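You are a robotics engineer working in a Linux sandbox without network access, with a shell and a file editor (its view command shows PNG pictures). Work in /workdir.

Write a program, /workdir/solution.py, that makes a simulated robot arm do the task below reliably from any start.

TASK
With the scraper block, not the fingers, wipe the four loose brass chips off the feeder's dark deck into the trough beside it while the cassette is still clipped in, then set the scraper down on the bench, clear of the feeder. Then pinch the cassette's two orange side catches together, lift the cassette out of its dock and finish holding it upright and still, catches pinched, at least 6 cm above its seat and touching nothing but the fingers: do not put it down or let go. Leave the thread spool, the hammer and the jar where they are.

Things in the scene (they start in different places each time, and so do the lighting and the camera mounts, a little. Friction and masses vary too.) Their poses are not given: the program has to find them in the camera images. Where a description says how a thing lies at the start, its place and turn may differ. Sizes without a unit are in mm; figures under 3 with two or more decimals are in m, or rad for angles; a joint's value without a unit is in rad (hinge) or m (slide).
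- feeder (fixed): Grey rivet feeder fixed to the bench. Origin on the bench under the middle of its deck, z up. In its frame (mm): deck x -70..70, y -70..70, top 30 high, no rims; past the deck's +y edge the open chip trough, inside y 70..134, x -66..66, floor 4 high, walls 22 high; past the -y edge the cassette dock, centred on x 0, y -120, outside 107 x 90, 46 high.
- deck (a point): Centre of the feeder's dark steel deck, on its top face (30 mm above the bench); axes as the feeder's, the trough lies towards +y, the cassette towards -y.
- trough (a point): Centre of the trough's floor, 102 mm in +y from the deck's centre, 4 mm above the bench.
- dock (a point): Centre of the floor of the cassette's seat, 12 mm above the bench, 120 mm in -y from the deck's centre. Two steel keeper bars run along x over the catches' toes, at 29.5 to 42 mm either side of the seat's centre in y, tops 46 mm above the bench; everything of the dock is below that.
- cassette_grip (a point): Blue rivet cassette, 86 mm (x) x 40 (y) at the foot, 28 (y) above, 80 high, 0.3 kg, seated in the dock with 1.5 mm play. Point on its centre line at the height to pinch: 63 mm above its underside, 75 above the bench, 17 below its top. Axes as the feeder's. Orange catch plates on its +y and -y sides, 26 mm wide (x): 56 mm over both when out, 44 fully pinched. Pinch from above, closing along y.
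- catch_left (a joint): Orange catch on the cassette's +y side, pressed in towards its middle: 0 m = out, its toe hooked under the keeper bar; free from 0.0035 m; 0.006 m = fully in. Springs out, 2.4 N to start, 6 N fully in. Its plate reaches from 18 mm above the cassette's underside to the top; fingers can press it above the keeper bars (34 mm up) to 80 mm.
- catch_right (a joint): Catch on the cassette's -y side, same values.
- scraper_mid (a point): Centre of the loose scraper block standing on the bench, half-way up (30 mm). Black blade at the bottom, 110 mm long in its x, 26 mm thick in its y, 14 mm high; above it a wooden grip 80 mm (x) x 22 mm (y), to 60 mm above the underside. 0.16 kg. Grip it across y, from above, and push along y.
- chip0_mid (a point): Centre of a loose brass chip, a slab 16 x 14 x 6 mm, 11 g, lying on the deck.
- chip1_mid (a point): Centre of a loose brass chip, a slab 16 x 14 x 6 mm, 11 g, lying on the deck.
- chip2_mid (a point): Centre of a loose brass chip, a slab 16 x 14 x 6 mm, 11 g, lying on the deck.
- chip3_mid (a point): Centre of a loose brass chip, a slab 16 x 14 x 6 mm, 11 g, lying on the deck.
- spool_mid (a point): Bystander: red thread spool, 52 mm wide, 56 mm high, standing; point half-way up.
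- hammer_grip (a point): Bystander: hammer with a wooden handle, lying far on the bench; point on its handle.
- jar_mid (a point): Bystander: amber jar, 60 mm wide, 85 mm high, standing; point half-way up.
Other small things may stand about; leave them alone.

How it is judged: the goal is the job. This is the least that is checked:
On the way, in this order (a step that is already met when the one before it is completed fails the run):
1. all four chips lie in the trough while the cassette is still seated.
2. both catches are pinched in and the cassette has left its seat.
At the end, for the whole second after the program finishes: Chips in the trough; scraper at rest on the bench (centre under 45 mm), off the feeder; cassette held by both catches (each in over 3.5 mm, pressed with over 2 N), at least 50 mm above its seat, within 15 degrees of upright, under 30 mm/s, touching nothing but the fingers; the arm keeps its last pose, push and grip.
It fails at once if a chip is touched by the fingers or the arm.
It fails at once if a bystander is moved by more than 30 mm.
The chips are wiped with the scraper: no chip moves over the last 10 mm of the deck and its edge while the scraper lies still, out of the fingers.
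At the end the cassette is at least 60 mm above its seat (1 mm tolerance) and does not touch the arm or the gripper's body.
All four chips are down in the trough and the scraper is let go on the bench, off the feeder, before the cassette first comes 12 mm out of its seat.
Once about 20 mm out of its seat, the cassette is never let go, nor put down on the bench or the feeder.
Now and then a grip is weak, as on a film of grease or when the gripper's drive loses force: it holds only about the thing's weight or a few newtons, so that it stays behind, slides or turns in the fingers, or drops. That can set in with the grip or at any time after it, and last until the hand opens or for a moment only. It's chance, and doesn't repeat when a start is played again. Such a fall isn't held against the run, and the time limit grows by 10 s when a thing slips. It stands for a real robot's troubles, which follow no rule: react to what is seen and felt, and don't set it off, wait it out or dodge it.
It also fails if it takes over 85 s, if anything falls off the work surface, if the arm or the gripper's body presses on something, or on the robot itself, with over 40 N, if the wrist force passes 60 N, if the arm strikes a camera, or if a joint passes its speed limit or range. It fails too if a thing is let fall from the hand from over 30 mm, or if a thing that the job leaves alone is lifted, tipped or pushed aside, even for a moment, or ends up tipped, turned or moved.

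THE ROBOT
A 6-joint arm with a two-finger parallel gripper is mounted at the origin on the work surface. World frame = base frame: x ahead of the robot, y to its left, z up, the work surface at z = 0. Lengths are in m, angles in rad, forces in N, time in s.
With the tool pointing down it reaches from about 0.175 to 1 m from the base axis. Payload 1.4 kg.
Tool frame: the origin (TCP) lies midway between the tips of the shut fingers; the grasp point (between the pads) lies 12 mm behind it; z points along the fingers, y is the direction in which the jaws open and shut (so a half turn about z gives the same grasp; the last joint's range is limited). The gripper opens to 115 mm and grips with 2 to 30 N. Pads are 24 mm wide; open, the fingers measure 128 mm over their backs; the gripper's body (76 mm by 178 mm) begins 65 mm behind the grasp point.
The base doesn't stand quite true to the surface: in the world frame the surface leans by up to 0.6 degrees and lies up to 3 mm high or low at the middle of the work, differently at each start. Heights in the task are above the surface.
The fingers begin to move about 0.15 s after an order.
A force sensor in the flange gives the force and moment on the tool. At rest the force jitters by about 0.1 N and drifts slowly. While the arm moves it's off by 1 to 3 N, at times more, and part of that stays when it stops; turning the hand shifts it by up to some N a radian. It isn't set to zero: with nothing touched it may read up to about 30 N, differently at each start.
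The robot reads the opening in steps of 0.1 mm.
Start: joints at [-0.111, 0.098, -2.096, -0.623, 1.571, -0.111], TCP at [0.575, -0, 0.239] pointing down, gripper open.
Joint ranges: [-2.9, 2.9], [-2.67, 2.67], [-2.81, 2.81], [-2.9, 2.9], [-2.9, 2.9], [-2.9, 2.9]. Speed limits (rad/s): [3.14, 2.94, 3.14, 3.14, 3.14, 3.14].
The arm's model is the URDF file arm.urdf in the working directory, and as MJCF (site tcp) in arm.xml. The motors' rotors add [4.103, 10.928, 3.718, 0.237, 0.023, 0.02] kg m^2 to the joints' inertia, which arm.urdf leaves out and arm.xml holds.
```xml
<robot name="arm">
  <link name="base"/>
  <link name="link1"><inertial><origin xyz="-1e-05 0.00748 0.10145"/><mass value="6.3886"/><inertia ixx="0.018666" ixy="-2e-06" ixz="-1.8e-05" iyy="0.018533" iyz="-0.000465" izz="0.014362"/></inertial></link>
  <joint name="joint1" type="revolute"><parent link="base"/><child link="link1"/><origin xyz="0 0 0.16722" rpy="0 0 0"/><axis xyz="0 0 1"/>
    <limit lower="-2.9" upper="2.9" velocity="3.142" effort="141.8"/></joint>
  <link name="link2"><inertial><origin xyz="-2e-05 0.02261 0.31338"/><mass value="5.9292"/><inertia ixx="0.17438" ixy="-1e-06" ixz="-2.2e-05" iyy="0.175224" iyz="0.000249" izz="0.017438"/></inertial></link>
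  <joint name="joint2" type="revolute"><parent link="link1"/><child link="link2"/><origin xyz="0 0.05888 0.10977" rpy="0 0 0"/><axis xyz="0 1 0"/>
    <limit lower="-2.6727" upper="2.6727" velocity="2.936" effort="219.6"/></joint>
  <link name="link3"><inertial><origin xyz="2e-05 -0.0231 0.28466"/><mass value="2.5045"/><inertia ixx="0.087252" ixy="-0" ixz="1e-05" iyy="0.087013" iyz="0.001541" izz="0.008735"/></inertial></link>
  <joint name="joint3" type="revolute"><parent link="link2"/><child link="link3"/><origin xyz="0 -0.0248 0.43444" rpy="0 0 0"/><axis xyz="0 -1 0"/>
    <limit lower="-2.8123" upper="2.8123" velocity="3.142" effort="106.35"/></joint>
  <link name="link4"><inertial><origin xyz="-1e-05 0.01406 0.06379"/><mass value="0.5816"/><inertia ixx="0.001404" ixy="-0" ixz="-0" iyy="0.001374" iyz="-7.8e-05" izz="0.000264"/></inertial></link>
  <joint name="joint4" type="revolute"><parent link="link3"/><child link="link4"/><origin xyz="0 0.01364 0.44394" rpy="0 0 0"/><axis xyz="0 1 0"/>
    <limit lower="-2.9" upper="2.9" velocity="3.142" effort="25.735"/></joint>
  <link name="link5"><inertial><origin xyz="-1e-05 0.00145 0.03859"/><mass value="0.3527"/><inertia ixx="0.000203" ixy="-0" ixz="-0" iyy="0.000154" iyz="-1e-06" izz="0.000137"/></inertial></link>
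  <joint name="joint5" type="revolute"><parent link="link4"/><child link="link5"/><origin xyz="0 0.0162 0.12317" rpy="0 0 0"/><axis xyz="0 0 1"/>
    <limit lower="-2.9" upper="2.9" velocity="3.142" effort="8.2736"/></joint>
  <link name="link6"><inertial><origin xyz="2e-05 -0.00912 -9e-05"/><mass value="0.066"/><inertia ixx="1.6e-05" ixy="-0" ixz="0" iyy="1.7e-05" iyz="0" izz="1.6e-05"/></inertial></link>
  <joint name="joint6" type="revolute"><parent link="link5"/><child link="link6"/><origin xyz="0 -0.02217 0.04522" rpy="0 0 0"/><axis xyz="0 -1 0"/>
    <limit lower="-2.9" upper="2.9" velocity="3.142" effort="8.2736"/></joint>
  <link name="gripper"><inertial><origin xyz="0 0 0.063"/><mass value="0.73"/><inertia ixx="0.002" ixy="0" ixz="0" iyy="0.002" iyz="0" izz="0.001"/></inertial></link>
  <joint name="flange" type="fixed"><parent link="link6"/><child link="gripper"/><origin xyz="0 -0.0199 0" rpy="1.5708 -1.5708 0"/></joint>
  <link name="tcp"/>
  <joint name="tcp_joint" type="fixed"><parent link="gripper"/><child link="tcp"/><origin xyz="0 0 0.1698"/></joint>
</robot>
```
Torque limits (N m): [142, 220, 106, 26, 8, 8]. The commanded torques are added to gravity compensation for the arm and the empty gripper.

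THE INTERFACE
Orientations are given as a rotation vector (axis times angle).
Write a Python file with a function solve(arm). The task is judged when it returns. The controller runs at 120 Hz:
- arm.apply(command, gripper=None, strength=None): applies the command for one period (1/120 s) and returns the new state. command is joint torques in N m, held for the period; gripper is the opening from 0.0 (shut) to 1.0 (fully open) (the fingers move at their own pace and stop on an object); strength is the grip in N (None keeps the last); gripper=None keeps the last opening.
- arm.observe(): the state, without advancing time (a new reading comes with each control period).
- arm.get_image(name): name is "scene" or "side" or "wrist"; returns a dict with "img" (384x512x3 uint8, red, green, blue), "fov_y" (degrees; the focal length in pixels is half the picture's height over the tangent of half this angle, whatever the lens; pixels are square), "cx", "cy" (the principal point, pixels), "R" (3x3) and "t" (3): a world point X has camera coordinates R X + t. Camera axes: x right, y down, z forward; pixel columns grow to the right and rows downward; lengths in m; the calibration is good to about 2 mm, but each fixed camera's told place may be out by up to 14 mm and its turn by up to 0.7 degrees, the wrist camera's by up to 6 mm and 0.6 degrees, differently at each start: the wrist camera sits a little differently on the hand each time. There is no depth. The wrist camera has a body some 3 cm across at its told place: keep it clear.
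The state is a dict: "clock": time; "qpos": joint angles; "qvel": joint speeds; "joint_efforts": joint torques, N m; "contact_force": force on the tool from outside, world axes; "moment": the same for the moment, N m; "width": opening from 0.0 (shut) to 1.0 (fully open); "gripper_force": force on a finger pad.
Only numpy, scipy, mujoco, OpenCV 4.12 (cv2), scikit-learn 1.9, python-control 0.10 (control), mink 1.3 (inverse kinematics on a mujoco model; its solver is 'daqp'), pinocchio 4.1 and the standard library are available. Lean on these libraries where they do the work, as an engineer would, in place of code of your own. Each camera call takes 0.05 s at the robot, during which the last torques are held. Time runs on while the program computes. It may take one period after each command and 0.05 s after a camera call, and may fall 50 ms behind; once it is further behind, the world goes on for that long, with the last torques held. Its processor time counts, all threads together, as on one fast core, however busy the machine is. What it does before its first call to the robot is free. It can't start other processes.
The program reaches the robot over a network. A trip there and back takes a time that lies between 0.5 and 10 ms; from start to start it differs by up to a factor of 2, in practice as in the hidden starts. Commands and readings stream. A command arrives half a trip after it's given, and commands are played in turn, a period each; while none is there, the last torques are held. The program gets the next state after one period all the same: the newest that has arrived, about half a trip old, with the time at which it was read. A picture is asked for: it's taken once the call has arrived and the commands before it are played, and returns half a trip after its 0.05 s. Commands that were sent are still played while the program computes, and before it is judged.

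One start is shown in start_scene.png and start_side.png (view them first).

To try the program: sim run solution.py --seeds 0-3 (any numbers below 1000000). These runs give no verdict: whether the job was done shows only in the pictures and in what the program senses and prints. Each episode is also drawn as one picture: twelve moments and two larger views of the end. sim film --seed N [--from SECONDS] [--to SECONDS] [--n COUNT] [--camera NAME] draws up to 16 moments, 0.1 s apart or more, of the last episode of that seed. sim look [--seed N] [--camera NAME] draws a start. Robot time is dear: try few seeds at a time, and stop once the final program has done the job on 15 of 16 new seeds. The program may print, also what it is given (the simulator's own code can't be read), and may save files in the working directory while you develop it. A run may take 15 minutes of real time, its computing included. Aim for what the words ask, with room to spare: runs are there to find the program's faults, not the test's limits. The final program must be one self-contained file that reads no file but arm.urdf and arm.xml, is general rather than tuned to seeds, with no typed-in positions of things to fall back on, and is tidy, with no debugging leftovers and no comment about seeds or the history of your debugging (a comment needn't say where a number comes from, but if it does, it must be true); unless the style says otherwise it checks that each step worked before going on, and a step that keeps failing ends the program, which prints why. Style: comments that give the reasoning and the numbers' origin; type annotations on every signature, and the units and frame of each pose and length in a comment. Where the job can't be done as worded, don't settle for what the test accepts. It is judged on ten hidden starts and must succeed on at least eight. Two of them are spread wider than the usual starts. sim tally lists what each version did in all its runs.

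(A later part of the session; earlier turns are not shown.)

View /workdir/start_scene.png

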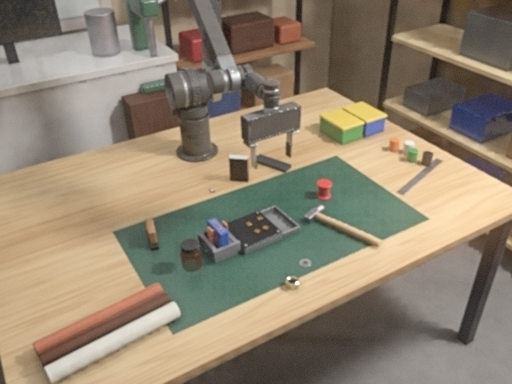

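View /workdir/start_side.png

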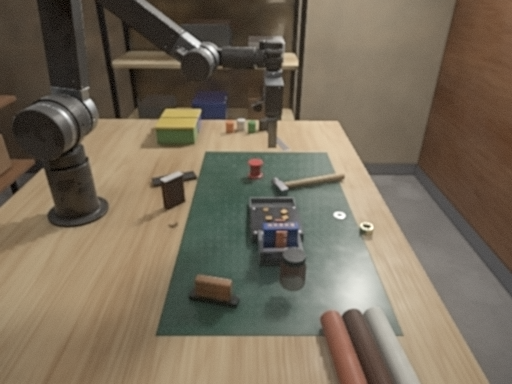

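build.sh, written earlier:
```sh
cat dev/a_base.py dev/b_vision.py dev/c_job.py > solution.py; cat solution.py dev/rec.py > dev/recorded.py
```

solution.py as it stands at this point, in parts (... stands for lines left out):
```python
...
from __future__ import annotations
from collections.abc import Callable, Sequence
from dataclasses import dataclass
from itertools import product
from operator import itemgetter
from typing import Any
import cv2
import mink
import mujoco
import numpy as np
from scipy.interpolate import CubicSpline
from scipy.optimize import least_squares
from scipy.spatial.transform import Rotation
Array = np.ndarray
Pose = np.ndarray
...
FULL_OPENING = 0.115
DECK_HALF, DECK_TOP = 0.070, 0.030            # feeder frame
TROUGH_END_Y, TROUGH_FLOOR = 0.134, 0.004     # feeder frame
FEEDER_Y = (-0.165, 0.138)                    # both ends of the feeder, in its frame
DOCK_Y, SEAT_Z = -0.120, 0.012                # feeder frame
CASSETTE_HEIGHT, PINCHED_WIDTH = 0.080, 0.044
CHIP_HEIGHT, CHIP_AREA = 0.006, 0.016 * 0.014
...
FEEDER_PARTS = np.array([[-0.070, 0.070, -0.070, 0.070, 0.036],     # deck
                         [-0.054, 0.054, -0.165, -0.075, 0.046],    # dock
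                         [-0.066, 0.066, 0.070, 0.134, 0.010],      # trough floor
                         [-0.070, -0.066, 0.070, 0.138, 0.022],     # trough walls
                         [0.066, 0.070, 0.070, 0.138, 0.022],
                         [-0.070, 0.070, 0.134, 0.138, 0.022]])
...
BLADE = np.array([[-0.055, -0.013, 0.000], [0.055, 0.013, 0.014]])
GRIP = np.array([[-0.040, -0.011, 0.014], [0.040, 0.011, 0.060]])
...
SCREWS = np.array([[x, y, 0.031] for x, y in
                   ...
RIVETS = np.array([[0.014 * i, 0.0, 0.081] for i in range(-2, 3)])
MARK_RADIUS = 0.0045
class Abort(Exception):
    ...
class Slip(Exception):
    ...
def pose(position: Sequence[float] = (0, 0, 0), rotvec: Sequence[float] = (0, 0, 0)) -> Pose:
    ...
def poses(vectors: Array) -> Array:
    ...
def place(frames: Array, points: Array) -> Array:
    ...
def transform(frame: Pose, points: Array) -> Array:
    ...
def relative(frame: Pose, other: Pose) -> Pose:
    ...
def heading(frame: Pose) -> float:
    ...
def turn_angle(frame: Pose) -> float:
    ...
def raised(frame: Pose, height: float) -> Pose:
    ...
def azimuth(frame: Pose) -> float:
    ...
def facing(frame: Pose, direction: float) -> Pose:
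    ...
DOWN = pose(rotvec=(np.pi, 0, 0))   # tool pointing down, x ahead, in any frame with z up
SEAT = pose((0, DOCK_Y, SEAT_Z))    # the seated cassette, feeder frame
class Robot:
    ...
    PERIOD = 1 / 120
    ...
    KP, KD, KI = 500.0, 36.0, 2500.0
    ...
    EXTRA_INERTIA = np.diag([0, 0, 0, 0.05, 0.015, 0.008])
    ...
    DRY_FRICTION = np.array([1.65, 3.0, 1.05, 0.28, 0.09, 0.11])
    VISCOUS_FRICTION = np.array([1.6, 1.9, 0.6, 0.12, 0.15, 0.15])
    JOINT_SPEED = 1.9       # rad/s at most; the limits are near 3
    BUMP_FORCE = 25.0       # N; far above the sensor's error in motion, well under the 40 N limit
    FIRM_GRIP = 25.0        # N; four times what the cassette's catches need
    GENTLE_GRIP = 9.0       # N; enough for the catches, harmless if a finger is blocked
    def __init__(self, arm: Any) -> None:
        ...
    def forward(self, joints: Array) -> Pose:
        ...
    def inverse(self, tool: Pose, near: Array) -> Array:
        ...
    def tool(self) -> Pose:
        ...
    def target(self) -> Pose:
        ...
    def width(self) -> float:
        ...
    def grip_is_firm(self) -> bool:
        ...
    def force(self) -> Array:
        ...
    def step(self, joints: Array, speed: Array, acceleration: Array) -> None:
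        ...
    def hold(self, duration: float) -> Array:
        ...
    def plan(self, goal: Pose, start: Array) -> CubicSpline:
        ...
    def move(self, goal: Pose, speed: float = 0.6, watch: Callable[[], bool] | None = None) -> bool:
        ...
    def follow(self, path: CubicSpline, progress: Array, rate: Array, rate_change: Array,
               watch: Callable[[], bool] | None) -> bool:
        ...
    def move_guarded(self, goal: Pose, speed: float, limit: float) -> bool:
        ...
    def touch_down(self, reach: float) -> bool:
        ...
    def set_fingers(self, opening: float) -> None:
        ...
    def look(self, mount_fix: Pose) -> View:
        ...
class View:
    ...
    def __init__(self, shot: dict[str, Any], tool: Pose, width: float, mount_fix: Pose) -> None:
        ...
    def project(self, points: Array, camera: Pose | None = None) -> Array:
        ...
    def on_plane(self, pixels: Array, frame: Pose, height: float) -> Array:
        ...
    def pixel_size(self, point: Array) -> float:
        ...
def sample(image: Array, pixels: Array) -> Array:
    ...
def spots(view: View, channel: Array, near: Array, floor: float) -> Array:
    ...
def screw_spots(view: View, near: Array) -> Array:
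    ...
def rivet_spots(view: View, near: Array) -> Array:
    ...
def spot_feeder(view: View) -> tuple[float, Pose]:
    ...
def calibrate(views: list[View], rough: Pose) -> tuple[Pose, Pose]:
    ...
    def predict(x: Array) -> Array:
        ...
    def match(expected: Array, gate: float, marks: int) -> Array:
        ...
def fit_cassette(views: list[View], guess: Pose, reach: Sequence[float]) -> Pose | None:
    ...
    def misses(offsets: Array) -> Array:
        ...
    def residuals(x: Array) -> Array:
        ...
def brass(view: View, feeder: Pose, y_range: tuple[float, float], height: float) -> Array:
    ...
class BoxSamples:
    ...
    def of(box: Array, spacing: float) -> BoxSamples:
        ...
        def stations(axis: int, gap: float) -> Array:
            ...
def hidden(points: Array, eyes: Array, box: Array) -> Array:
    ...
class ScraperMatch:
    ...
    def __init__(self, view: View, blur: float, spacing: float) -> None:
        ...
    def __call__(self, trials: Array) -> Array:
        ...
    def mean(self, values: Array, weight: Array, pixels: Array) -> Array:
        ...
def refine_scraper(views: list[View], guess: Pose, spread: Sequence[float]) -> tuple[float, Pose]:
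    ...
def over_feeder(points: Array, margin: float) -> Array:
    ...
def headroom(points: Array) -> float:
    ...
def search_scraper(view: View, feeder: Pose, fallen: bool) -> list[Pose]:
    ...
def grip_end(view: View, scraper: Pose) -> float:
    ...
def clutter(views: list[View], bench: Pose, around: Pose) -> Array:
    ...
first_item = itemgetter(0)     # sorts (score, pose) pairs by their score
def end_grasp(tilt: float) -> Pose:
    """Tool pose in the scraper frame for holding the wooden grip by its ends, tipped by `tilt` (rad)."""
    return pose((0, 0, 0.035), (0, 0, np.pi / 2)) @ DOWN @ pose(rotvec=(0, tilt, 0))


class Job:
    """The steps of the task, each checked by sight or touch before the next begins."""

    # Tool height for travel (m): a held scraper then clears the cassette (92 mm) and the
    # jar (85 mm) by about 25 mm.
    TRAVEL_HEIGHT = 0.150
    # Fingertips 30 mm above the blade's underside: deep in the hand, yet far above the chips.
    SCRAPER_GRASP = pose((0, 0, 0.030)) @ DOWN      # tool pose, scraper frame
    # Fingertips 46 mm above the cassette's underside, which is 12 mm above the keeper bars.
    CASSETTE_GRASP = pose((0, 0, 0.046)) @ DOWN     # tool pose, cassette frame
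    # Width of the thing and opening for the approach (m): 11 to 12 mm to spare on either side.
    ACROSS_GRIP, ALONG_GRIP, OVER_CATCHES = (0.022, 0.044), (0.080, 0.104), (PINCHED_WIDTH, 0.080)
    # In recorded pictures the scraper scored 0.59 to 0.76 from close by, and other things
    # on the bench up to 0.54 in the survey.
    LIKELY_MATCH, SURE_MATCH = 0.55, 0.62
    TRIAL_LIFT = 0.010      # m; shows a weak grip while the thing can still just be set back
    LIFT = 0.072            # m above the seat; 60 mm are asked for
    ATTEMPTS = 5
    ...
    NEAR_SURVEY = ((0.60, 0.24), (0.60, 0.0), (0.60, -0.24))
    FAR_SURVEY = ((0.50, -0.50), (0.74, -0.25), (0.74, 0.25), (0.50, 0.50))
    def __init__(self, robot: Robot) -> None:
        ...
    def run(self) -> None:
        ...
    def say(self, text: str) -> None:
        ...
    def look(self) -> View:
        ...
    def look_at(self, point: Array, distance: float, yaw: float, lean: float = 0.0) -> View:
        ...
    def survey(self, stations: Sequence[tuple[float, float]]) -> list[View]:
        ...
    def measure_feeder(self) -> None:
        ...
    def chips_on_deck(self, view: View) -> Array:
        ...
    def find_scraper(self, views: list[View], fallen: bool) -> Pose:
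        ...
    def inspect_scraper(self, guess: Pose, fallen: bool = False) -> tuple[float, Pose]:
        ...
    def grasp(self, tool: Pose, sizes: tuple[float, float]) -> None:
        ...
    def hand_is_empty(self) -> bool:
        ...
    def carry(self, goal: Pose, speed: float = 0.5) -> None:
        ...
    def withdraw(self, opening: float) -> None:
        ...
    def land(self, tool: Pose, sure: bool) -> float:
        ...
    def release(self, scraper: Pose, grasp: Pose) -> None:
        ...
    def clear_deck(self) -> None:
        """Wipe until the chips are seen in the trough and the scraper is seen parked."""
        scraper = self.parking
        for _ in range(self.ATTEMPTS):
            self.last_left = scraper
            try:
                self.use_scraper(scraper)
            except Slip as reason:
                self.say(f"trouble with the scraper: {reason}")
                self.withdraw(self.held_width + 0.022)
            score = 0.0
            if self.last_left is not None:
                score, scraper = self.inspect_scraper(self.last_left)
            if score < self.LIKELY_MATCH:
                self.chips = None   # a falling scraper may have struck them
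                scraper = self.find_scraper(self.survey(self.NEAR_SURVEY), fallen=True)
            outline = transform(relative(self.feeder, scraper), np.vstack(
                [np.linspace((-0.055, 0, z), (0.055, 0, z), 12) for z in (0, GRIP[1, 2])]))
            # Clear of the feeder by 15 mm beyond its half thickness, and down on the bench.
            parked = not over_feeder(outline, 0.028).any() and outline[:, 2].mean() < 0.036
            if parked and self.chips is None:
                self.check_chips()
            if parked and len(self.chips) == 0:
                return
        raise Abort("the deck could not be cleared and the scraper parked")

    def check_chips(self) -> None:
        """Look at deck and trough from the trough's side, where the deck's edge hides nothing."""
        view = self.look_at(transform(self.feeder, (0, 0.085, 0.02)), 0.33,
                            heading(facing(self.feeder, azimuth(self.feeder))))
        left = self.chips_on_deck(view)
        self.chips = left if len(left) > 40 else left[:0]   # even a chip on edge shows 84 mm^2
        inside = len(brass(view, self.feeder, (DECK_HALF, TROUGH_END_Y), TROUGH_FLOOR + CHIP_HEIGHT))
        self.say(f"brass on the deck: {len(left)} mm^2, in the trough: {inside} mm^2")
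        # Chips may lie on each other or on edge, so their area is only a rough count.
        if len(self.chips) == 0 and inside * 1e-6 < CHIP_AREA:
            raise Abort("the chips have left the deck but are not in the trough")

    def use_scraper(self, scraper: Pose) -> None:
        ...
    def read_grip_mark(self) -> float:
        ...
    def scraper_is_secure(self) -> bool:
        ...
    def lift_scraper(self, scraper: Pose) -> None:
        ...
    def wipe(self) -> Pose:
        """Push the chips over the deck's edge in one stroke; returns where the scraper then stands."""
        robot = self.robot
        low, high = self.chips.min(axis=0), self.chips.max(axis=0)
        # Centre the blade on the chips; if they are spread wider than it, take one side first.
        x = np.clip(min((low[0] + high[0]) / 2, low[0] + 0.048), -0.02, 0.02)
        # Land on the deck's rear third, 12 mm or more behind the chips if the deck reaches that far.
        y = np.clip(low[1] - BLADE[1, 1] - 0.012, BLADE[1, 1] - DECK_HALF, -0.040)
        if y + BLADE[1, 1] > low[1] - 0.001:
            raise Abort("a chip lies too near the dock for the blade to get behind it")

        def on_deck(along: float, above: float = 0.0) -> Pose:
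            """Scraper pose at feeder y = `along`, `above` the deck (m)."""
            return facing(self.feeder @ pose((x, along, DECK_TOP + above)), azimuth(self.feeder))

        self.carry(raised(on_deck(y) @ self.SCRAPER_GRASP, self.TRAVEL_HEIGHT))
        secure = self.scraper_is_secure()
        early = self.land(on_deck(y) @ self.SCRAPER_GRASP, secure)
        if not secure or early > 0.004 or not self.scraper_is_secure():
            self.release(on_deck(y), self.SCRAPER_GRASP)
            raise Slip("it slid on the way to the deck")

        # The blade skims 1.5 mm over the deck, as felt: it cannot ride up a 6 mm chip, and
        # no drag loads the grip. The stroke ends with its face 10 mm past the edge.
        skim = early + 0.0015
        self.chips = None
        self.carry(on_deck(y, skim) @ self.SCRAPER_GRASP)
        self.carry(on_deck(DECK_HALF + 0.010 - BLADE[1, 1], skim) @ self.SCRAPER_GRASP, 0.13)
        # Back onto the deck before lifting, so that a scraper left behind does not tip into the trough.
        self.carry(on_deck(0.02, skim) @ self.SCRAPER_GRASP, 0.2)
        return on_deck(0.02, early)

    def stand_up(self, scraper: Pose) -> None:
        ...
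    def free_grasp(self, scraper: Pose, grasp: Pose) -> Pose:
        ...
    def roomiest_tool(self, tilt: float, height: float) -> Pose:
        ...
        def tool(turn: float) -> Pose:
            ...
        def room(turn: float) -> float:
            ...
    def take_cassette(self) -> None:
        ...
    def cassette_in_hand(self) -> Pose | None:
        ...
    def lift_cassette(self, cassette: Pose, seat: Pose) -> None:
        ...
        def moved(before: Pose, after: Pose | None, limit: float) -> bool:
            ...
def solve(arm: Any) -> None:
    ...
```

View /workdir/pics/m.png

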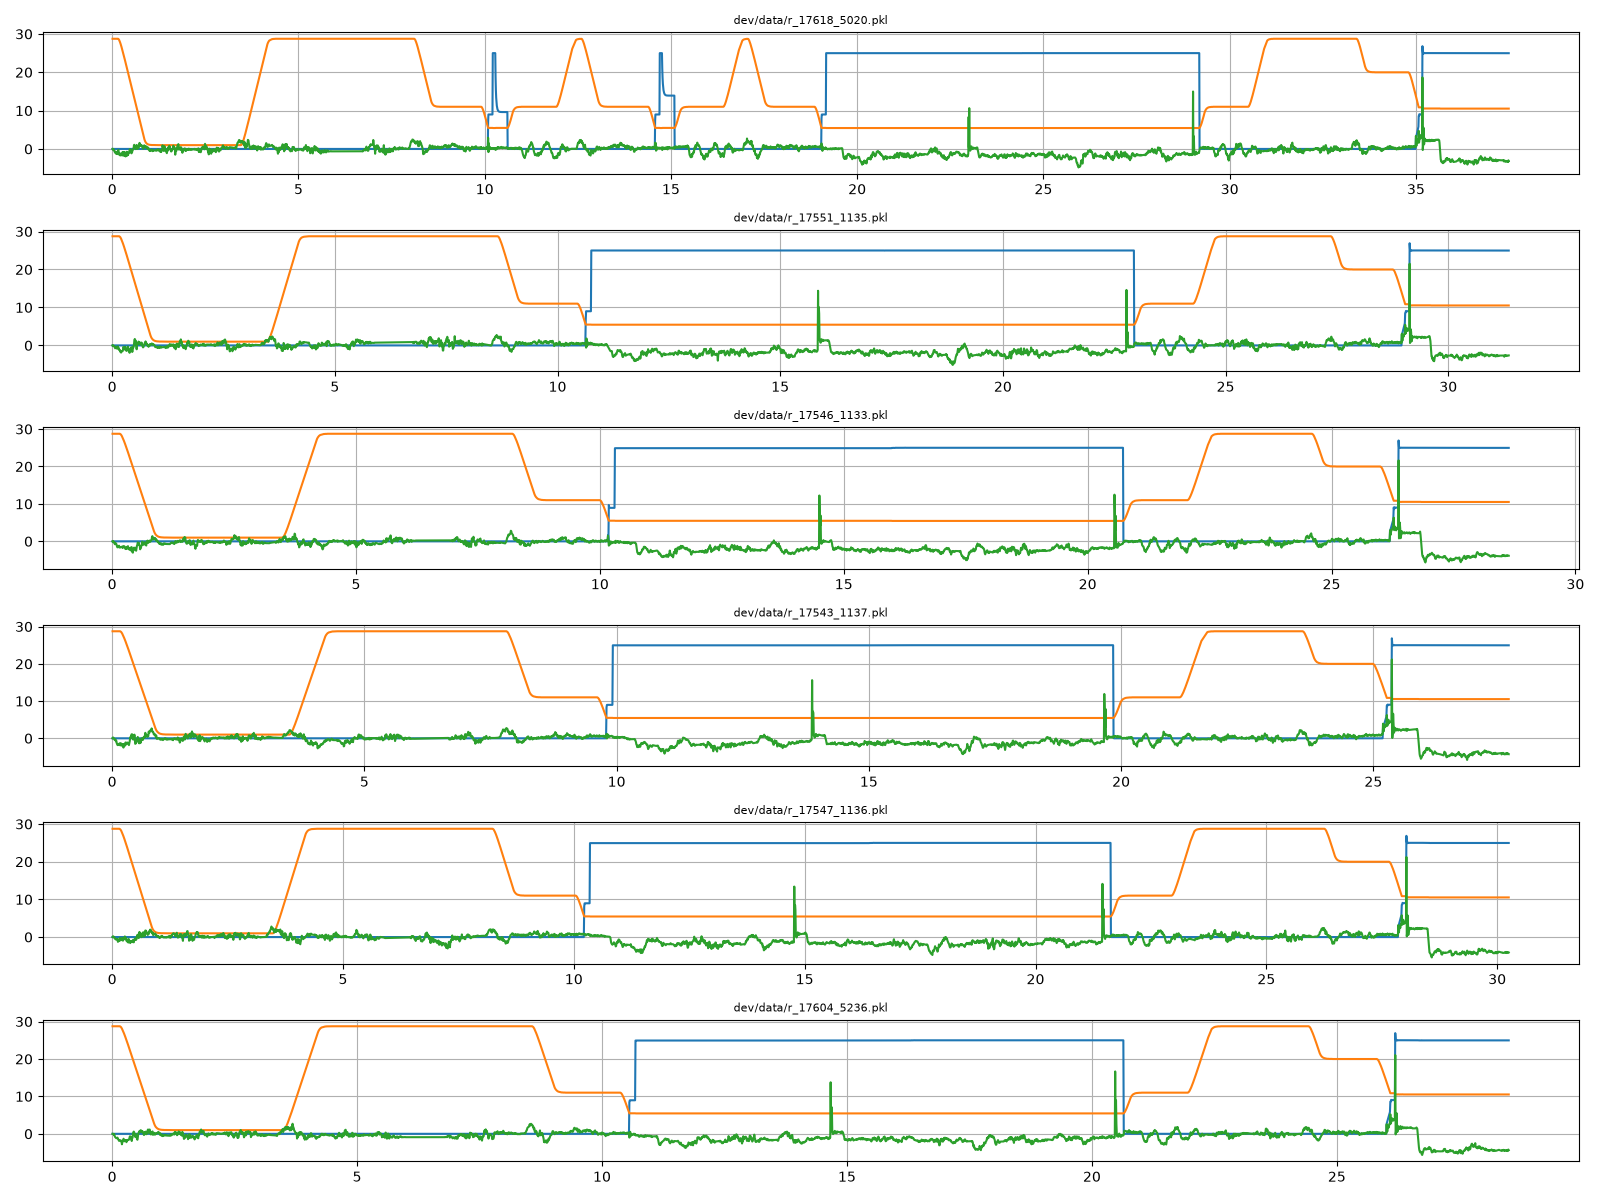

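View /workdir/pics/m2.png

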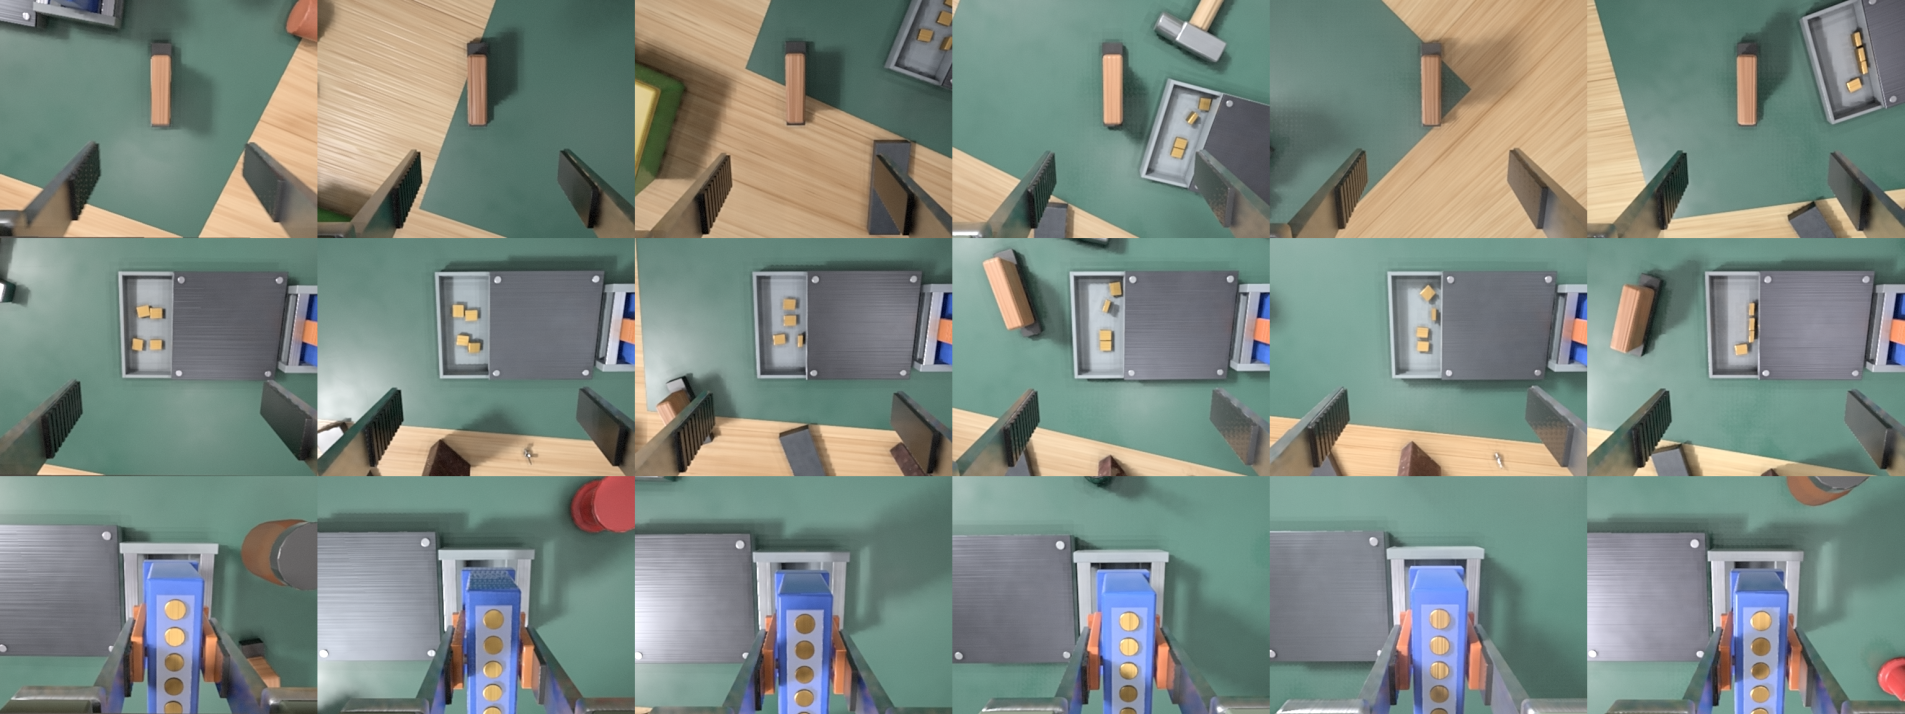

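```bash
cd /workdir; python - <<'E'
def rep(s,a,b):
    assert s.count(a)==1,(s.count(a),a); return s.replace(a,b)
c=open('dev/c_job.py').read()
c=rep(c,'''        # no drag loads the grip. The stroke ends with its face 10 mm past the edge.
''','''        # no drag loads the grip. The stroke ends with its face 18 mm past the edge, so that the
        # chips leave at about 0.16 m/s and land clear of the wall, while its back stays over the deck.
''')
c=rep(c,"DECK_HALF + 0.010 - BLADE[1, 1], skim) @ self.SCRAPER_GRASP, 0.13)","DECK_HALF + 0.018 - BLADE[1, 1], skim) @ self.SCRAPER_GRASP, 0.2)")
c=rep(c,"ATTEMPTS = 5","ATTEMPTS = 7            # more would not fit into the time allowed")
i=c.index("            outline = transform(");j=c.index("            if parked and self.chips is None")
c=c[:i]+"            parked = self.is_parked(scraper)\n"+c[j:]
c=rep(c,"    def check_chips(",'''    def is_parked(self, scraper: Pose) -> bool:
        """Whether the scraper is down on the bench, at its first place or else 15 mm clear of the feeder."""
        # Points along the middle of its underside and of its top, feeder frame.
        outline = transform(relative(self.feeder, scraper), np.vstack(
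            [np.linspace((BLADE[0, 0], 0, z), (BLADE[1, 0], 0, z), 12) for z in (0, GRIP[1, 2])]))
        at_first_place = np.linalg.norm(scraper[:3, 3] - self.parking[:3, 3]) < 0.010
        clear = not over_feeder(outline, BLADE[1, 1] + 0.015).any()
        # Standing, its centre is 30 mm up; any higher and it rests on something.
        return bool((at_first_place or clear) and outline[:, 2].mean() < 0.036)

    def check_chips(''')
open('dev/c_job.py','w').write(c)
E
sh dev/build.sh; cat solution.py | head -560; awk 'length>115' solution.py | wc -l
```

```bash
cd /workdir; sleep 3; tail -n +520 solution.py
```

```text
"""Wipe the chips off the feeder's deck with the scraper, then lift the cassette out.

Units are m, rad, N and s throughout. A Pose is a 4x4 matrix that maps points of the
named thing's frame into the world (base) frame, unless its comment names another frame.

All seeing is done with the wrist camera. Its told mount is several mm off, more than the
job can bear, so the mount is solved together with the feeder's pose from the feeder's own
marks. The feeder stands on the bench, so that also gives the bench's height and lean.
"""
from __future__ import annotations

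from collections.abc import Callable, Sequence
from dataclasses import dataclass
from itertools import product
from operator import itemgetter
from typing import Any

import cv2
import mink
import mujoco
import numpy as np
from scipy.interpolate import CubicSpline
from scipy.optimize import least_squares
from scipy.spatial.transform import Rotation

Array = np.ndarray
Pose = np.ndarray

# ---- Sizes from the task description (m) -------------------------------------------------
FULL_OPENING = 0.115
DECK_HALF, DECK_TOP = 0.070, 0.030            # feeder frame
TROUGH_END_Y, TROUGH_FLOOR = 0.134, 0.004     # feeder frame
FEEDER_Y = (-0.165, 0.138)                    # both ends of the feeder, in its frame
DOCK_Y, SEAT_Z = -0.120, 0.012                # feeder frame
CASSETTE_HEIGHT, PINCHED_WIDTH = 0.080, 0.044
CHIP_HEIGHT, CHIP_AREA = 0.006, 0.016 * 0.014
# The parts of the feeder that a fingertip must stay above: x from, x to, y from, y to, top
# (m, feeder frame). The deck and the trough's floor include chips that may lie on them.
FEEDER_PARTS = np.array([[-0.070, 0.070, -0.070, 0.070, 0.036],     # deck
                         [-0.054, 0.054, -0.165, -0.075, 0.046],    # dock
                         [-0.066, 0.066, 0.070, 0.134, 0.010],      # trough floor
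                         [-0.070, -0.066, 0.070, 0.138, 0.022],     # trough walls
                         [0.066, 0.070, 0.070, 0.138, 0.022],
                         [-0.070, 0.070, 0.134, 0.138, 0.022]])
# Low and high corners in the scraper frame, whose origin is the middle of the underside.
BLADE = np.array([[-0.055, -0.013, 0.000], [0.055, 0.013, 0.014]])
GRIP = np.array([[-0.040, -0.011, 0.014], [0.040, 0.011, 0.060]])

# ---- Marks, measured by triangulating wrist pictures (m) ---------------------------------
# Four bright screw heads on the deck, feeder frame.
SCREWS = np.array([[x, y, 0.031] for x, y in
                   ((0.06, 0.06), (-0.06, 0.06), (-0.06, -0.06), (0.06, -0.06))])
# Five brass rivet heads on the cassette, in its frame (origin in the middle of its underside).
RIVETS = np.array([[0.014 * i, 0.0, 0.081] for i in range(-2, 3)])
MARK_RADIUS = 0.0045


class Abort(Exception):
    """The job cannot go on; the text says why."""


class Slip(Exception):
    """The thing in the hand moved in the fingers or fell out of them."""


# ======================================================================================
# Geometry
# ======================================================================================
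def pose(position: Sequence[float] = (0, 0, 0), rotvec: Sequence[float] = (0, 0, 0)) -> Pose:
    """Pose from a position (m) and a rotation vector (rad), both in the parent frame."""
    result = np.eye(4)
    result[:3, :3] = Rotation.from_rotvec(rotvec).as_matrix()
    result[:3, 3] = position
    return result


def poses(vectors: Array) -> Array:
    """N poses from N rows of position (m) and rotation vector (rad)."""
    result = np.tile(np.eye(4), (len(vectors), 1, 1))
    result[:, :3, :3] = Rotation.from_rotvec(vectors[:, 3:]).as_matrix()
    result[:, :3, 3] = vectors[:, :3]
    return result


def place(frames: Array, points: Array) -> Array:
    """P points (P, 3) put into each of N frames; the result is (N, P, 3)."""
    return points @ frames[:, :3, :3].transpose(0, 2, 1) + frames[:, None, :3, 3]


def transform(frame: Pose, points: Array) -> Array:
    """Points (..., 3) of `frame`, expressed in its parent frame."""
    return np.asarray(points) @ frame[:3, :3].T + frame[:3, 3]


def relative(frame: Pose, other: Pose) -> Pose:
    """`other` as seen from `frame`."""
    return np.linalg.solve(frame, other)


def heading(frame: Pose) -> float:
    """Direction of the frame's x axis about the parent's z axis (rad)."""
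    return float(np.arctan2(frame[1, 0], frame[0, 0]))


def turn_angle(frame: Pose) -> float:
    """Size of the pose's rotation (rad)."""
    return float(Rotation.from_matrix(frame[:3, :3]).magnitude())


def raised(frame: Pose, height: float) -> Pose:
    """The same pose moved up the world's z axis to put its origin at `height` (m)."""
    result = frame.copy()
    result[2, 3] = height
    return result


def azimuth(frame: Pose) -> float:
    """Direction from the robot's base to the frame's origin (rad)."""
    return float(np.arctan2(frame[1, 3], frame[0, 3]))


def facing(frame: Pose, direction: float) -> Pose:
    """`frame` or its half turn about z, whichever heads nearer `direction` (rad, world)."""
    return frame if np.cos(heading(frame) - direction) >= 0 else frame @ pose(rotvec=(0, 0, np.pi))


DOWN = pose(rotvec=(np.pi, 0, 0))   # tool pointing down, x ahead, in any frame with z up
SEAT = pose((0, DOCK_Y, SEAT_Z))    # the seated cassette, feeder frame


# ======================================================================================
# Arm
# ======================================================================================
class Robot:
    """Computed-torque control along straight tool paths, with the gripper and the camera."""

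    PERIOD = 1 / 120
    # About 22 rad/s and well damped, which a delay of two periods still allows.
    KP, KD, KI = 500.0, 36.0, 2500.0
    # The light wrist joints get more feedback than their inertia asks, to beat friction (kg m^2).
    EXTRA_INERTIA = np.diag([0, 0, 0, 0.05, 0.015, 0.008])
    # About 85 % of the friction fitted to a recorded run (N m; N m s/rad).
    DRY_FRICTION = np.array([1.65, 3.0, 1.05, 0.28, 0.09, 0.11])
    VISCOUS_FRICTION = np.array([1.6, 1.9, 0.6, 0.12, 0.15, 0.15])
    JOINT_SPEED = 1.9       # rad/s at most; the limits are near 3
    BUMP_FORCE = 25.0       # N; far above the sensor's error in motion, well under the 40 N limit
    FIRM_GRIP = 25.0        # N; four times what the cassette's catches need
    GENTLE_GRIP = 9.0       # N; enough for the catches, harmless if a finger is blocked

    def __init__(self, arm: Any) -> None:
        self.model = mujoco.MjModel.from_xml_path("arm.xml")
        self.model.opt.gravity[:] = 0   # the robot compensates gravity itself
        self.data = mujoco.MjData(self.model)
        self.configuration = mink.Configuration(self.model)
        self.task = mink.FrameTask("tcp", "site", position_cost=1.0, orientation_cost=0.5)
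        self.limits = [mink.ConfigurationLimit(self.model, min_distance_from_limits=0.05)]
        self.inertia = np.zeros((6, 6))
        self.integral = np.zeros(6)
        self.opening = FULL_OPENING     # ordered gap between the pads (m)
        self.strength = self.FIRM_GRIP
        self.arm = arm
        self.state = arm.observe()
        self.reference = np.array(self.state["qpos"])

    def forward(self, joints: Array) -> Pose:
        """Tool pose for these joint angles."""
        self.data.qpos[:] = joints
        mujoco.mj_kinematics(self.model, self.data)
        result = np.eye(4)
        result[:3, :3] = self.data.site_xmat[0].reshape(3, 3)
        result[:3, 3] = self.data.site_xpos[0]
        return result

    def inverse(self, tool: Pose, near: Array) -> Array:
        """Joint angles close to `near` that give this tool pose."""
        self.configuration.update(near)
        self.task.set_target(mink.SE3.from_matrix(tool))
        for _ in range(12):
            step = mink.solve_ik(self.configuration, [self.task], 1.0, "daqp", 1e-6, limits=self.limits)
            self.configuration.integrate_inplace(step, 1.0)
            if np.abs(step).max() < 1e-3:
                break
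        if np.abs(self.task.compute_error(self.configuration)).max() > 1e-3:
            raise Abort(f"the tool cannot reach {tool[:3, 3].round(3)}")
        return self.configuration.q.copy()

    @property
    def tool(self) -> Pose:
        """Measured tool pose."""
        return self.forward(self.state["qpos"])

    @property
    def target(self) -> Pose:
        """Commanded tool pose."""
        return self.forward(self.reference)

    @property
    def width(self) -> float:
        """Measured gap between the pads (m)."""
        return self.state["width"] * FULL_OPENING

    @property
    def grip_is_firm(self) -> bool:
        """Whether the pads press about as hard as ordered."""
        return self.state["gripper_force"] > 0.7 * self.strength

    @property
    def force(self) -> Array:
        """Wrist force (N, world axes). It has a large offset, so only changes mean anything."""
        return np.asarray(self.state["contact_force"])

    def step(self, joints: Array, speed: Array, acceleration: Array) -> None:
        """Track one sample of a joint trajectory for one period."""
        self.reference = joints
        self.data.qpos[:], self.data.qvel[:] = self.state["qpos"], self.state["qvel"]
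        mujoco.mj_forward(self.model, self.data)
        mujoco.mj_fullM(self.model, self.data, self.inertia)
        # The reading is about two periods older than the moment this command acts.
        lag = 2 * self.PERIOD
        error = joints - lag * speed - self.data.qpos
        speed_error = speed - lag * acceleration - self.data.qvel
        weight = self.inertia + self.EXTRA_INERTIA
        self.integral += weight @ error * self.KI * self.PERIOD
        torque = (self.inertia @ acceleration + self.data.qfrc_bias + self.integral
                  + weight @ (self.KP * error + self.KD * speed_error)
                  + self.DRY_FRICTION * np.tanh(speed / 0.01) + self.VISCOUS_FRICTION * speed)
        self.state = self.arm.apply(torque, gripper=self.opening / FULL_OPENING, strength=self.strength)

    def hold(self, duration: float) -> Array:
        """Stay put; returns the mean wrist force meanwhile (N, world axes)."""
        forces = []
        for _ in range(max(1, round(duration / self.PERIOD))):
            self.step(self.reference, np.zeros(6), np.zeros(6))
            forces.append(self.force)
        return np.mean(forces, axis=0)

    def plan(self, goal: Pose, start: Array) -> CubicSpline:
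        """Joint angles against progress (0..1) on the straight line from joints `start` to `goal`."""
        origin = self.forward(start)
        # Heading and tilt are blended apart, so the hand never turns through its dead sector.
        first, last = heading(origin), heading(goal)
        untwisted = [Rotation.from_matrix((pose(rotvec=(0, 0, -h)) @ p)[:3, :3])
                     for h, p in ((first, origin), (last, goal))]
        tilt = (untwisted[1] * untwisted[0].inv()).as_rotvec()
        shift = goal[:3, 3] - origin[:3, 3]
        size = np.linalg.norm(shift) / 0.05 + (abs(last - first) + np.linalg.norm(tilt)) / 0.3
        progress = np.linspace(0, 1, 4 + int(size))
        knots = [start]
        for s in progress[1:]:
            tool = pose(origin[:3, 3] + s * shift, (0, 0, first + s * (last - first)))
            tool[:3, :3] = tool[:3, :3] @ (Rotation.from_rotvec(s * tilt) * untwisted[0]).as_matrix()
            knots.append(self.inverse(tool, knots[-1]))
        return CubicSpline(progress, knots)

    def move(self, goal: Pose, speed: float = 0.6, watch: Callable[[], bool] | None = None) -> bool:
        """Move the tool straight to `goal`, with a minimum-jerk profile that peaks at `speed` (m/s).

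        `watch` is asked every period; if it says yes, the arm brakes and True is returned.
        """
        path = self.plan(goal, self.reference)
        distance = np.linalg.norm(goal[:3, 3] - self.target[:3, 3])
        joint_rate = np.abs(path(np.linspace(0, 1, 20), 1)).max()
        # A minimum-jerk move peaks at 1.875 times its mean speed and at 5.77 d / T^2;
        # the accelerations are kept under 2 m/s^2 and 8 rad/s^2.
        duration = max(0.25, 1.875 * distance / speed, 1.875 * joint_rate / self.JOINT_SPEED,
                       np.sqrt(5.77 * distance / 2.0), np.sqrt(5.77 * joint_rate / 8.0))
        u = np.linspace(0, 1, int(duration / self.PERIOD) + 1)[1:]
        return self.follow(path, u ** 3 * (10 - 15 * u + 6 * u * u), 30 * (u * (1 - u)) ** 2 / duration,
                           60 * u * (1 - u) * (1 - 2 * u) / duration ** 2, watch)

    def follow(self, path: CubicSpline, progress: Array, rate: Array, rate_change: Array,
               watch: Callable[[], bool] | None) -> bool:
        """Play a path, given its progress and two time derivatives for each period."""
        zero, load = self.force, np.zeros(3)
        for s, ds, dds in zip(progress, rate, rate_change):
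            self.step(path(s), path(s, 1) * ds, path(s, 2) * ds * ds + path(s, 1) * dds)
            load += 0.4 * (self.force - zero - load)    # smooths away the spike of a light touch
            bumped = np.linalg.norm(load) > self.BUMP_FORCE
            if bumped or (watch is not None and watch()):
                # Brake along the path, at about 6 rad/s^2 on the fastest joint.
                periods = int(np.abs(path(s, 1) * ds).max() / 6.0 / self.PERIOD) + 1
                for remaining in np.linspace(ds, 0, periods + 1)[1:]:
                    s = min(1.0, s + remaining * self.PERIOD)
                    self.step(path(s), path(s, 1) * remaining, -path(s, 1) * ds / (periods * self.PERIOD))
                if bumped:
                    self.reference, self.integral = np.array(self.state["qpos"]), np.zeros(6)   # stop pushing
                    raise Abort(f"the hand ran into something at {self.tool[:3, 3].round(3)}")
                return True
        return False

    def move_guarded(self, goal: Pose, speed: float, limit: float) -> bool:
        """Like `move`, but stops and returns True if the wrist force changes by `limit` (N)."""
        zero = self.force
        return self.move(goal, speed, lambda: np.linalg.norm(self.force - zero) > limit)

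    def touch_down(self, reach: float) -> bool:
        """Creep down by at most `reach` (m) until something pushes back; says whether it did."""
        self.hold(0.06)
        zero = self.hold(0.06)
        path = self.plan(pose((0, 0, -reach)) @ self.target, self.reference)
        # At 20 mm/s the arm stops within a few N; 3 N is above the sensor's error at that pace.
        rate = 0.02 / reach * np.minimum(1, np.arange(1, reach / 0.02 / self.PERIOD + 6) / 12)
        progress = np.minimum(1, np.cumsum(rate) * self.PERIOD)
        return self.follow(path, progress, rate, 0 * rate, lambda: self.force[2] - zero[2] > 3.0)

    def set_fingers(self, opening: float) -> None:
        """Order an opening (m) and wait until the fingers stand still, there or on an object."""
        self.opening = opening
        self.hold(0.25)     # they start 0.15 s after the order
        for _ in range(30):
            before = self.width
            self.hold(0.07)
            if abs(self.width - before) < 0.0002:
                return

    def look(self, mount_fix: Pose) -> View:
        """Let the arm settle, since torques are frozen during the call, and take a wrist picture."""
        self.hold(0.12)
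        shot = self.arm.get_image("wrist")
        self.hold(self.PERIOD)
        if self.opening > 0:
            # Long computing may follow. With an empty hand, no torque and the joints'
            # friction keep the arm stiller than a frozen feedback torque would.
            self.state = self.arm.apply(np.zeros(6))
        return View(shot, self.tool, self.width, mount_fix)


# ======================================================================================
# Pictures
# ======================================================================================
class View:
    """A wrist picture and its geometry."""

    def __init__(self, shot: dict[str, Any], tool: Pose, width: float, mount_fix: Pose) -> None:
        image = np.asarray(shot["img"], np.float32)
        # Shade scales the colours, which differences of their logarithms cancel.
        self.colour = np.log(image + 10)
        # Glare adds white, which a plain difference cancels.
        self.warmth = image[..., 0] - image[..., 2]
        rows, columns = self.colour.shape[:2]
        self.focal = rows / 2 / np.tan(np.radians(shot["fov_y"]) / 2)     # px
        self.centre = np.array([shot["cx"], shot["cy"]])                  # px
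        self.told = np.eye(4)                                             # camera pose as told
        self.told[:3, :3] = np.transpose(shot["R"])
        self.told[:3, 3] = -self.told[:3, :3] @ shot["t"]
        self.tool = tool
        self.camera = self.told @ mount_fix                               # camera pose as believed
        # 1 where the scene shows; 0 on the border and where a finger (a generous box, tool frame) is.
        self.clear = np.pad(np.ones((rows - 8, columns - 8), np.float32), 4)
        for side in (-1, 1):
            box = list(product((-0.017, 0.017), (side * (width / 2 - 0.005), side * (width / 2 + 0.014)),
                               (-0.09, 0.003)))
            outline = cv2.convexHull(self.project(transform(tool, box)).astype(np.int32))
            cv2.fillConvexPoly(self.clear, outline, 0)

    def project(self, points: Array, camera: Pose | None = None) -> Array:
        """Pixels (..., 2) of world points (..., 3), for the believed camera pose or a trial one."""
        camera = self.camera if camera is None else camera
        local = (points - camera[:3, 3]) @ camera[:3, :3]
        return local[..., :2] / np.maximum(local[..., 2:], 0.01) * self.focal + self.centre

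    def on_plane(self, pixels: Array, frame: Pose, height: float) -> Array:
        """Where the pixels' rays meet the plane z = `height` of `frame`, in that frame (m)."""
        camera = relative(frame, self.camera)
        rays = np.c_[(pixels - self.centre) / self.focal, np.ones(len(pixels))] @ camera[:3, :3].T
        return camera[:3, 3] + rays * (height - camera[2, 3]) / rays[:, 2:]

    def pixel_size(self, point: Array) -> float:
        """Length (m) that one pixel covers at this world point."""
        return float((point - self.camera[:3, 3]) @ self.camera[:3, 2] / self.focal)


def sample(image: Array, pixels: Array) -> Array:
    """Image values at pixels (rows, columns, 2); zero outside the picture."""
    return cv2.remap(image, pixels.astype(np.float32), None, cv2.INTER_LINEAR)


def spots(view: View, channel: Array, near: Array, floor: float) -> Array:
    """Pixels (N, 2) of bright spots of a mark's size at the range of world point `near`, strongest first."""
    radius = MARK_RADIUS / view.pixel_size(near)
    smooth = cv2.GaussianBlur(channel, (0, 0), 0.55 * radius)
    response = smooth - cv2.GaussianBlur(channel, (0, 0), 1.1 * radius)
    peaks = (response == cv2.dilate(response, np.ones((5, 5)))) & (response * view.clear > floor)
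    margin = int(1.4 * radius) + 1      # a spot cut by the picture's border has a false centre
    rows, columns = np.add(np.nonzero(peaks[margin:-margin, margin:-margin]), margin)
    strongest = np.argsort(-response[rows, columns])[:120]
    # A peak is pulled aside by what is near it, so take the centroid of the disc at half its contrast.
    offsets = np.mgrid[-margin:margin + 1, -margin:margin + 1][::-1].reshape(2, -1).T
    offsets = offsets[np.linalg.norm(offsets, axis=1) <= margin]
    pixels = np.c_[columns, rows][strongest, None] + offsets
    values, distance = channel[pixels[..., 1], pixels[..., 0]], np.linalg.norm(offsets, axis=1)
    inner, outer = (np.median(values[:, ring], axis=1, keepdims=True)
                    for ring in (distance <= 0.7 * radius, distance >= 1.2 * radius))
    weight = np.clip(4 * ((values - outer) / np.maximum(inner - outer, floor) - 0.375), 1e-6, 1)
    return (pixels * weight[..., None]).sum(axis=1) / weight.sum(axis=1, keepdims=True)


def screw_spots(view: View, near: Array) -> Array:
    """Spots that may be screws: bright in blue, in which the brass chips are dull."""
    return spots(view, view.colour[..., 2], near, 0.04)


def rivet_spots(view: View, near: Array) -> Array:
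    """Spots that may be rivets: warmer in colour than the blue around them."""
    return spots(view, view.warmth, near, 8.0)


# ======================================================================================
# Feeder, cassette and chips
# ======================================================================================
def spot_feeder(view: View) -> tuple[float, Pose]:
    """Score (0..1) and rough pose of the feeder: a square of screws with blue on the dock's side."""
    middle = view.on_plane(view.centre[None], np.eye(4), DECK_TOP)[0]
    points = view.on_plane(screw_spots(view, middle), np.eye(4), SCREWS[0, 2])
    side = np.linalg.norm(SCREWS[0] - SCREWS[1])
    first, second = np.nonzero(np.abs(np.linalg.norm(points[:, None] - points, axis=2) - side) < 0.005)
    if len(first) == 0:
        return 0.0, np.eye(4)
    # Any two spots a side's length apart may be any of the square's four sides.
    along = points[second] - points[first]
    angle = np.arctan2(along[:, 1], along[:, 0])
    centre = (points[first] + points[second]) / 2 + np.cross((0, 0, 1), along) / 2 - (0, 0, SCREWS[0, 2])
    trials = poses(np.vstack([np.c_[centre, 0 * angle, 0 * angle, angle + k * np.pi / 2] for k in range(4)]))
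    corners = place(trials, SCREWS)
    misses = np.linalg.norm(corners[:, :, None] - points, axis=3).min(axis=2)
    rim = np.array([[x, DOCK_Y + y, SEAT_Z + CASSETTE_HEIGHT]
                    for x in (-0.03, -0.015, 0, 0.015, 0.03) for y in (-0.009, 0.009)])
    blue = (view.colour[..., 2] - view.colour[..., :2].max(axis=2) > 0.12).astype(np.float32)
    scores = (np.exp(-(misses / 0.006) ** 2).mean(axis=1)
              * np.minimum(1, 2 * sample(blue, view.project(place(trials, rim))).mean(axis=1)))
    return float(scores.max()), trials[scores.argmax()]


def calibrate(views: list[View], rough: Pose) -> tuple[Pose, Pose]:
    """Bundle adjustment; returns the feeder's pose and the true camera's pose in the told one's frame."""
    # Spread allowed to the unknowns (m, rad), after the task's tolerances: the mount's error,
    # the feeder's offset from `rough`, and the cassette's play in its seat.
    spread = np.r_[[0.004] * 3, [0.007] * 3, 0.02, 0.02, 0.005, 0.007, 0.007, 0.1, 0.001, 0.001, 0.02]
    found = [(screw_spots(view, transform(rough, (0, 0, DECK_TOP))),
              rivet_spots(view, transform(rough @ SEAT, RIVETS[2]))) for view in views]

    def predict(x: Array) -> Array:
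        """Pixels of the four screws and five rivets in every view."""
        fix, offset, play = poses(np.array([x[:6], x[6:12], [x[12], x[13], 0, 0, 0, x[14]]]))
        marks = transform(rough @ offset, np.vstack([SCREWS, transform(SEAT @ play, RIVETS)]))
        return np.array([view.project(marks, view.told @ fix) for view in views])

    def match(expected: Array, gate: float, marks: int) -> Array:
        """The nearest spot within `gate` (m) of each of the first `marks` marks, else NaN."""
        seen = np.full_like(expected, np.nan)
        for v, m in product(range(len(views)), range(marks)):
            candidates = found[v][m >= len(SCREWS)]
            misses = np.linalg.norm(candidates - expected[v, m], axis=1) * views[v].pixel_size(rough[:3, 3])
            if len(misses) and misses.min() < gate:
                seen[v, m] = candidates[misses.argmin()]
        return seen

    # The rivets are only 14 mm apart, so they join in once the screws have fixed the mount.
    x = np.zeros(len(spread))
    for gate, marks in ((0.016, 4), (0.005, 9), (0.002, 9)):
        seen = match(predict(x), gate, marks)
        valid = np.isfinite(seen)
        # Spots are good to about 0.3 px; the robust loss ignores the odd wrong match.
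        x = least_squares(lambda y: np.r_[(predict(y) - seen)[valid] / 0.3, y / spread], x,
                          loss="soft_l1", x_scale=spread, ftol=1e-4, max_nfev=25).x
    agreeing = np.linalg.norm(predict(x) - seen, axis=2) < 1.0
    if (agreeing.sum(axis=1) >= 5).sum() < 3 or agreeing[:, :4].sum() < 8:
        raise Abort("the pictures of the feeder do not agree with each other")
    print(f"feeder: {agreeing.sum()} marks agree; camera mount corrected by {(1000 * x[:3]).round(1)} mm")
    return rough @ pose(x[6:9], x[9:12]), pose(x[:3], x[3:6])


def fit_cassette(views: list[View], guess: Pose, reach: Sequence[float]) -> Pose | None:
    """The cassette's pose from its rivets, or None if they are not seen.

    `reach` is how far it may be from `guess`: x, y, z (m) and turns (rad) about those axes,
    in the cassette's frame and taken where the pads hold it.
    """
    reach = np.asarray(reach) + 1e-6
    pivot = pose((0, 0, 0.058))
    row = RIVETS - pivot[:3, 3]
    found = [rivet_spots(view, transform(guess, RIVETS[2])) for view in views]
    if min(map(len, found)) < 3:
        return None

    def misses(offsets: Array) -> Array:
        """(trials, views, rivets, 2): way to the nearest spot (m); NaN for a rivet out of the picture."""
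        points = place(guess @ pivot @ poses(offsets), row)
        result = []
        for view, candidates in zip(views, found):
            pixels, size = view.project(points), view.pixel_size(transform(guess, RIVETS[2]))
            ways = pixels[:, :, None] - candidates
            nearest = np.linalg.norm(ways, axis=3).argmin(axis=2)
            ways = np.take_along_axis(ways, nearest[..., None, None], 2)[:, :, 0] * size
            margin = 1.5 * MARK_RADIUS / size
            ways[((pixels < margin) | (pixels > np.subtract(view.clear.shape[::-1], margin))).any(axis=2)] = np.nan
            result.append(ways)
        return np.stack(result, axis=1)

    def residuals(x: Array) -> Array:
        """Misses in units of a spot's 0.2 mm error, then the offsets in units of their reach."""
        return np.r_[np.nan_to_num(misses(x[None]), nan=0.0003).ravel() / 0.0002, x / reach]

    # The rivets are all alike, so the fit starts from several of the best of many trial poses.
    trials = np.vstack([np.zeros(6), np.random.default_rng(0).uniform(-reach, reach, (1500, 6))])
    costs = np.nan_to_num(np.linalg.norm(misses(trials), axis=3), nan=0.002).clip(0, 0.005).mean(axis=(1, 2))
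    fits = [least_squares(residuals, start, loss="cauchy", x_scale=reach, ftol=1e-3, max_nfev=20)
            for start in trials[[0, *np.argsort(costs)[:4]]]]
    best = min(fits, key=lambda fit: fit.cost).x
    distances = np.linalg.norm(misses(best[None]), axis=3)
    if (distances < 0.001).sum() < max(3 * len(views), 0.75 * np.isfinite(distances).sum()):
        return None
    return guess @ pivot @ pose(best[:3], best[3:]) @ np.linalg.inv(pivot)


def brass(view: View, feeder: Pose, y_range: tuple[float, float], height: float) -> Array:
    """Brass-coloured points (N, 2), one per mm^2, on a level strip of the feeder (m, feeder frame)."""
    x, y = np.meshgrid(np.arange(-DECK_HALF + 0.003, DECK_HALF - 0.003, 0.001), np.arange(*y_range, 0.001))
    pixels = view.project(transform(feeder, np.dstack([x, y, np.full_like(x, height)])))
    tint = sample((view.colour[..., :2].mean(axis=2) - view.colour[..., 2]) * view.clear, pixels)
    warmth = sample(view.warmth * view.clear, pixels)
    # The steel is grey, so its median gives the colour of the light. The first test holds
    # in shade, the second in glare.
    mask = (tint - np.median(tint) > 0.3) | (warmth - np.median(warmth) > 55)
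    mask = cv2.morphologyEx(mask.astype(np.uint8), cv2.MORPH_OPEN, np.ones((4, 4))) > 0
    return np.c_[x[mask], y[mask]]


# ======================================================================================
# Scraper
# ======================================================================================
@dataclass
class BoxSamples:
    """Points on one of the scraper's two boxes (m, scraper frame)."""

    box: Array
    edge_points: Array
    edge_directions: Array
    edge_normals: Array     # (points, 2, 3): outward normals of the two faces that meet there
    face_points: Array
    face_normals: Array

    @staticmethod
    def of(box: Array, spacing: float) -> BoxSamples:
        """Sample the box's edges about `spacing` (m) apart, and its faces more thinly."""
        axes, middle, half = np.eye(3), box.mean(axis=0), (box[1] - box[0]) / 2

        def stations(axis: int, gap: float) -> Array:
            """Offsets from the middle, spread evenly along one axis."""
            count = max(1, round(2 * half[axis] / gap))
            return ((2 * np.arange(count) + 1) / count - 1)[:, None] * half * axes[axis]

        edges, faces = [], []
        for a, b, c in ((0, 1, 2), (1, 2, 0), (2, 0, 1)):
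            for u, v in product((axes[b], -axes[b]), (axes[c], -axes[c])):
                edges += [(middle + (u + v) * half + s, axes[a], (u, v)) for s in stations(a, spacing)]
            for normal in (axes[a], -axes[a]):
                faces += [(middle + normal * half + s + t, normal)
                          for s, t in product(stations(b, 1.3 * spacing), stations(c, 1.3 * spacing))]
        return BoxSamples(box, *map(np.array, zip(*edges)), *map(np.array, zip(*faces)))
4
```

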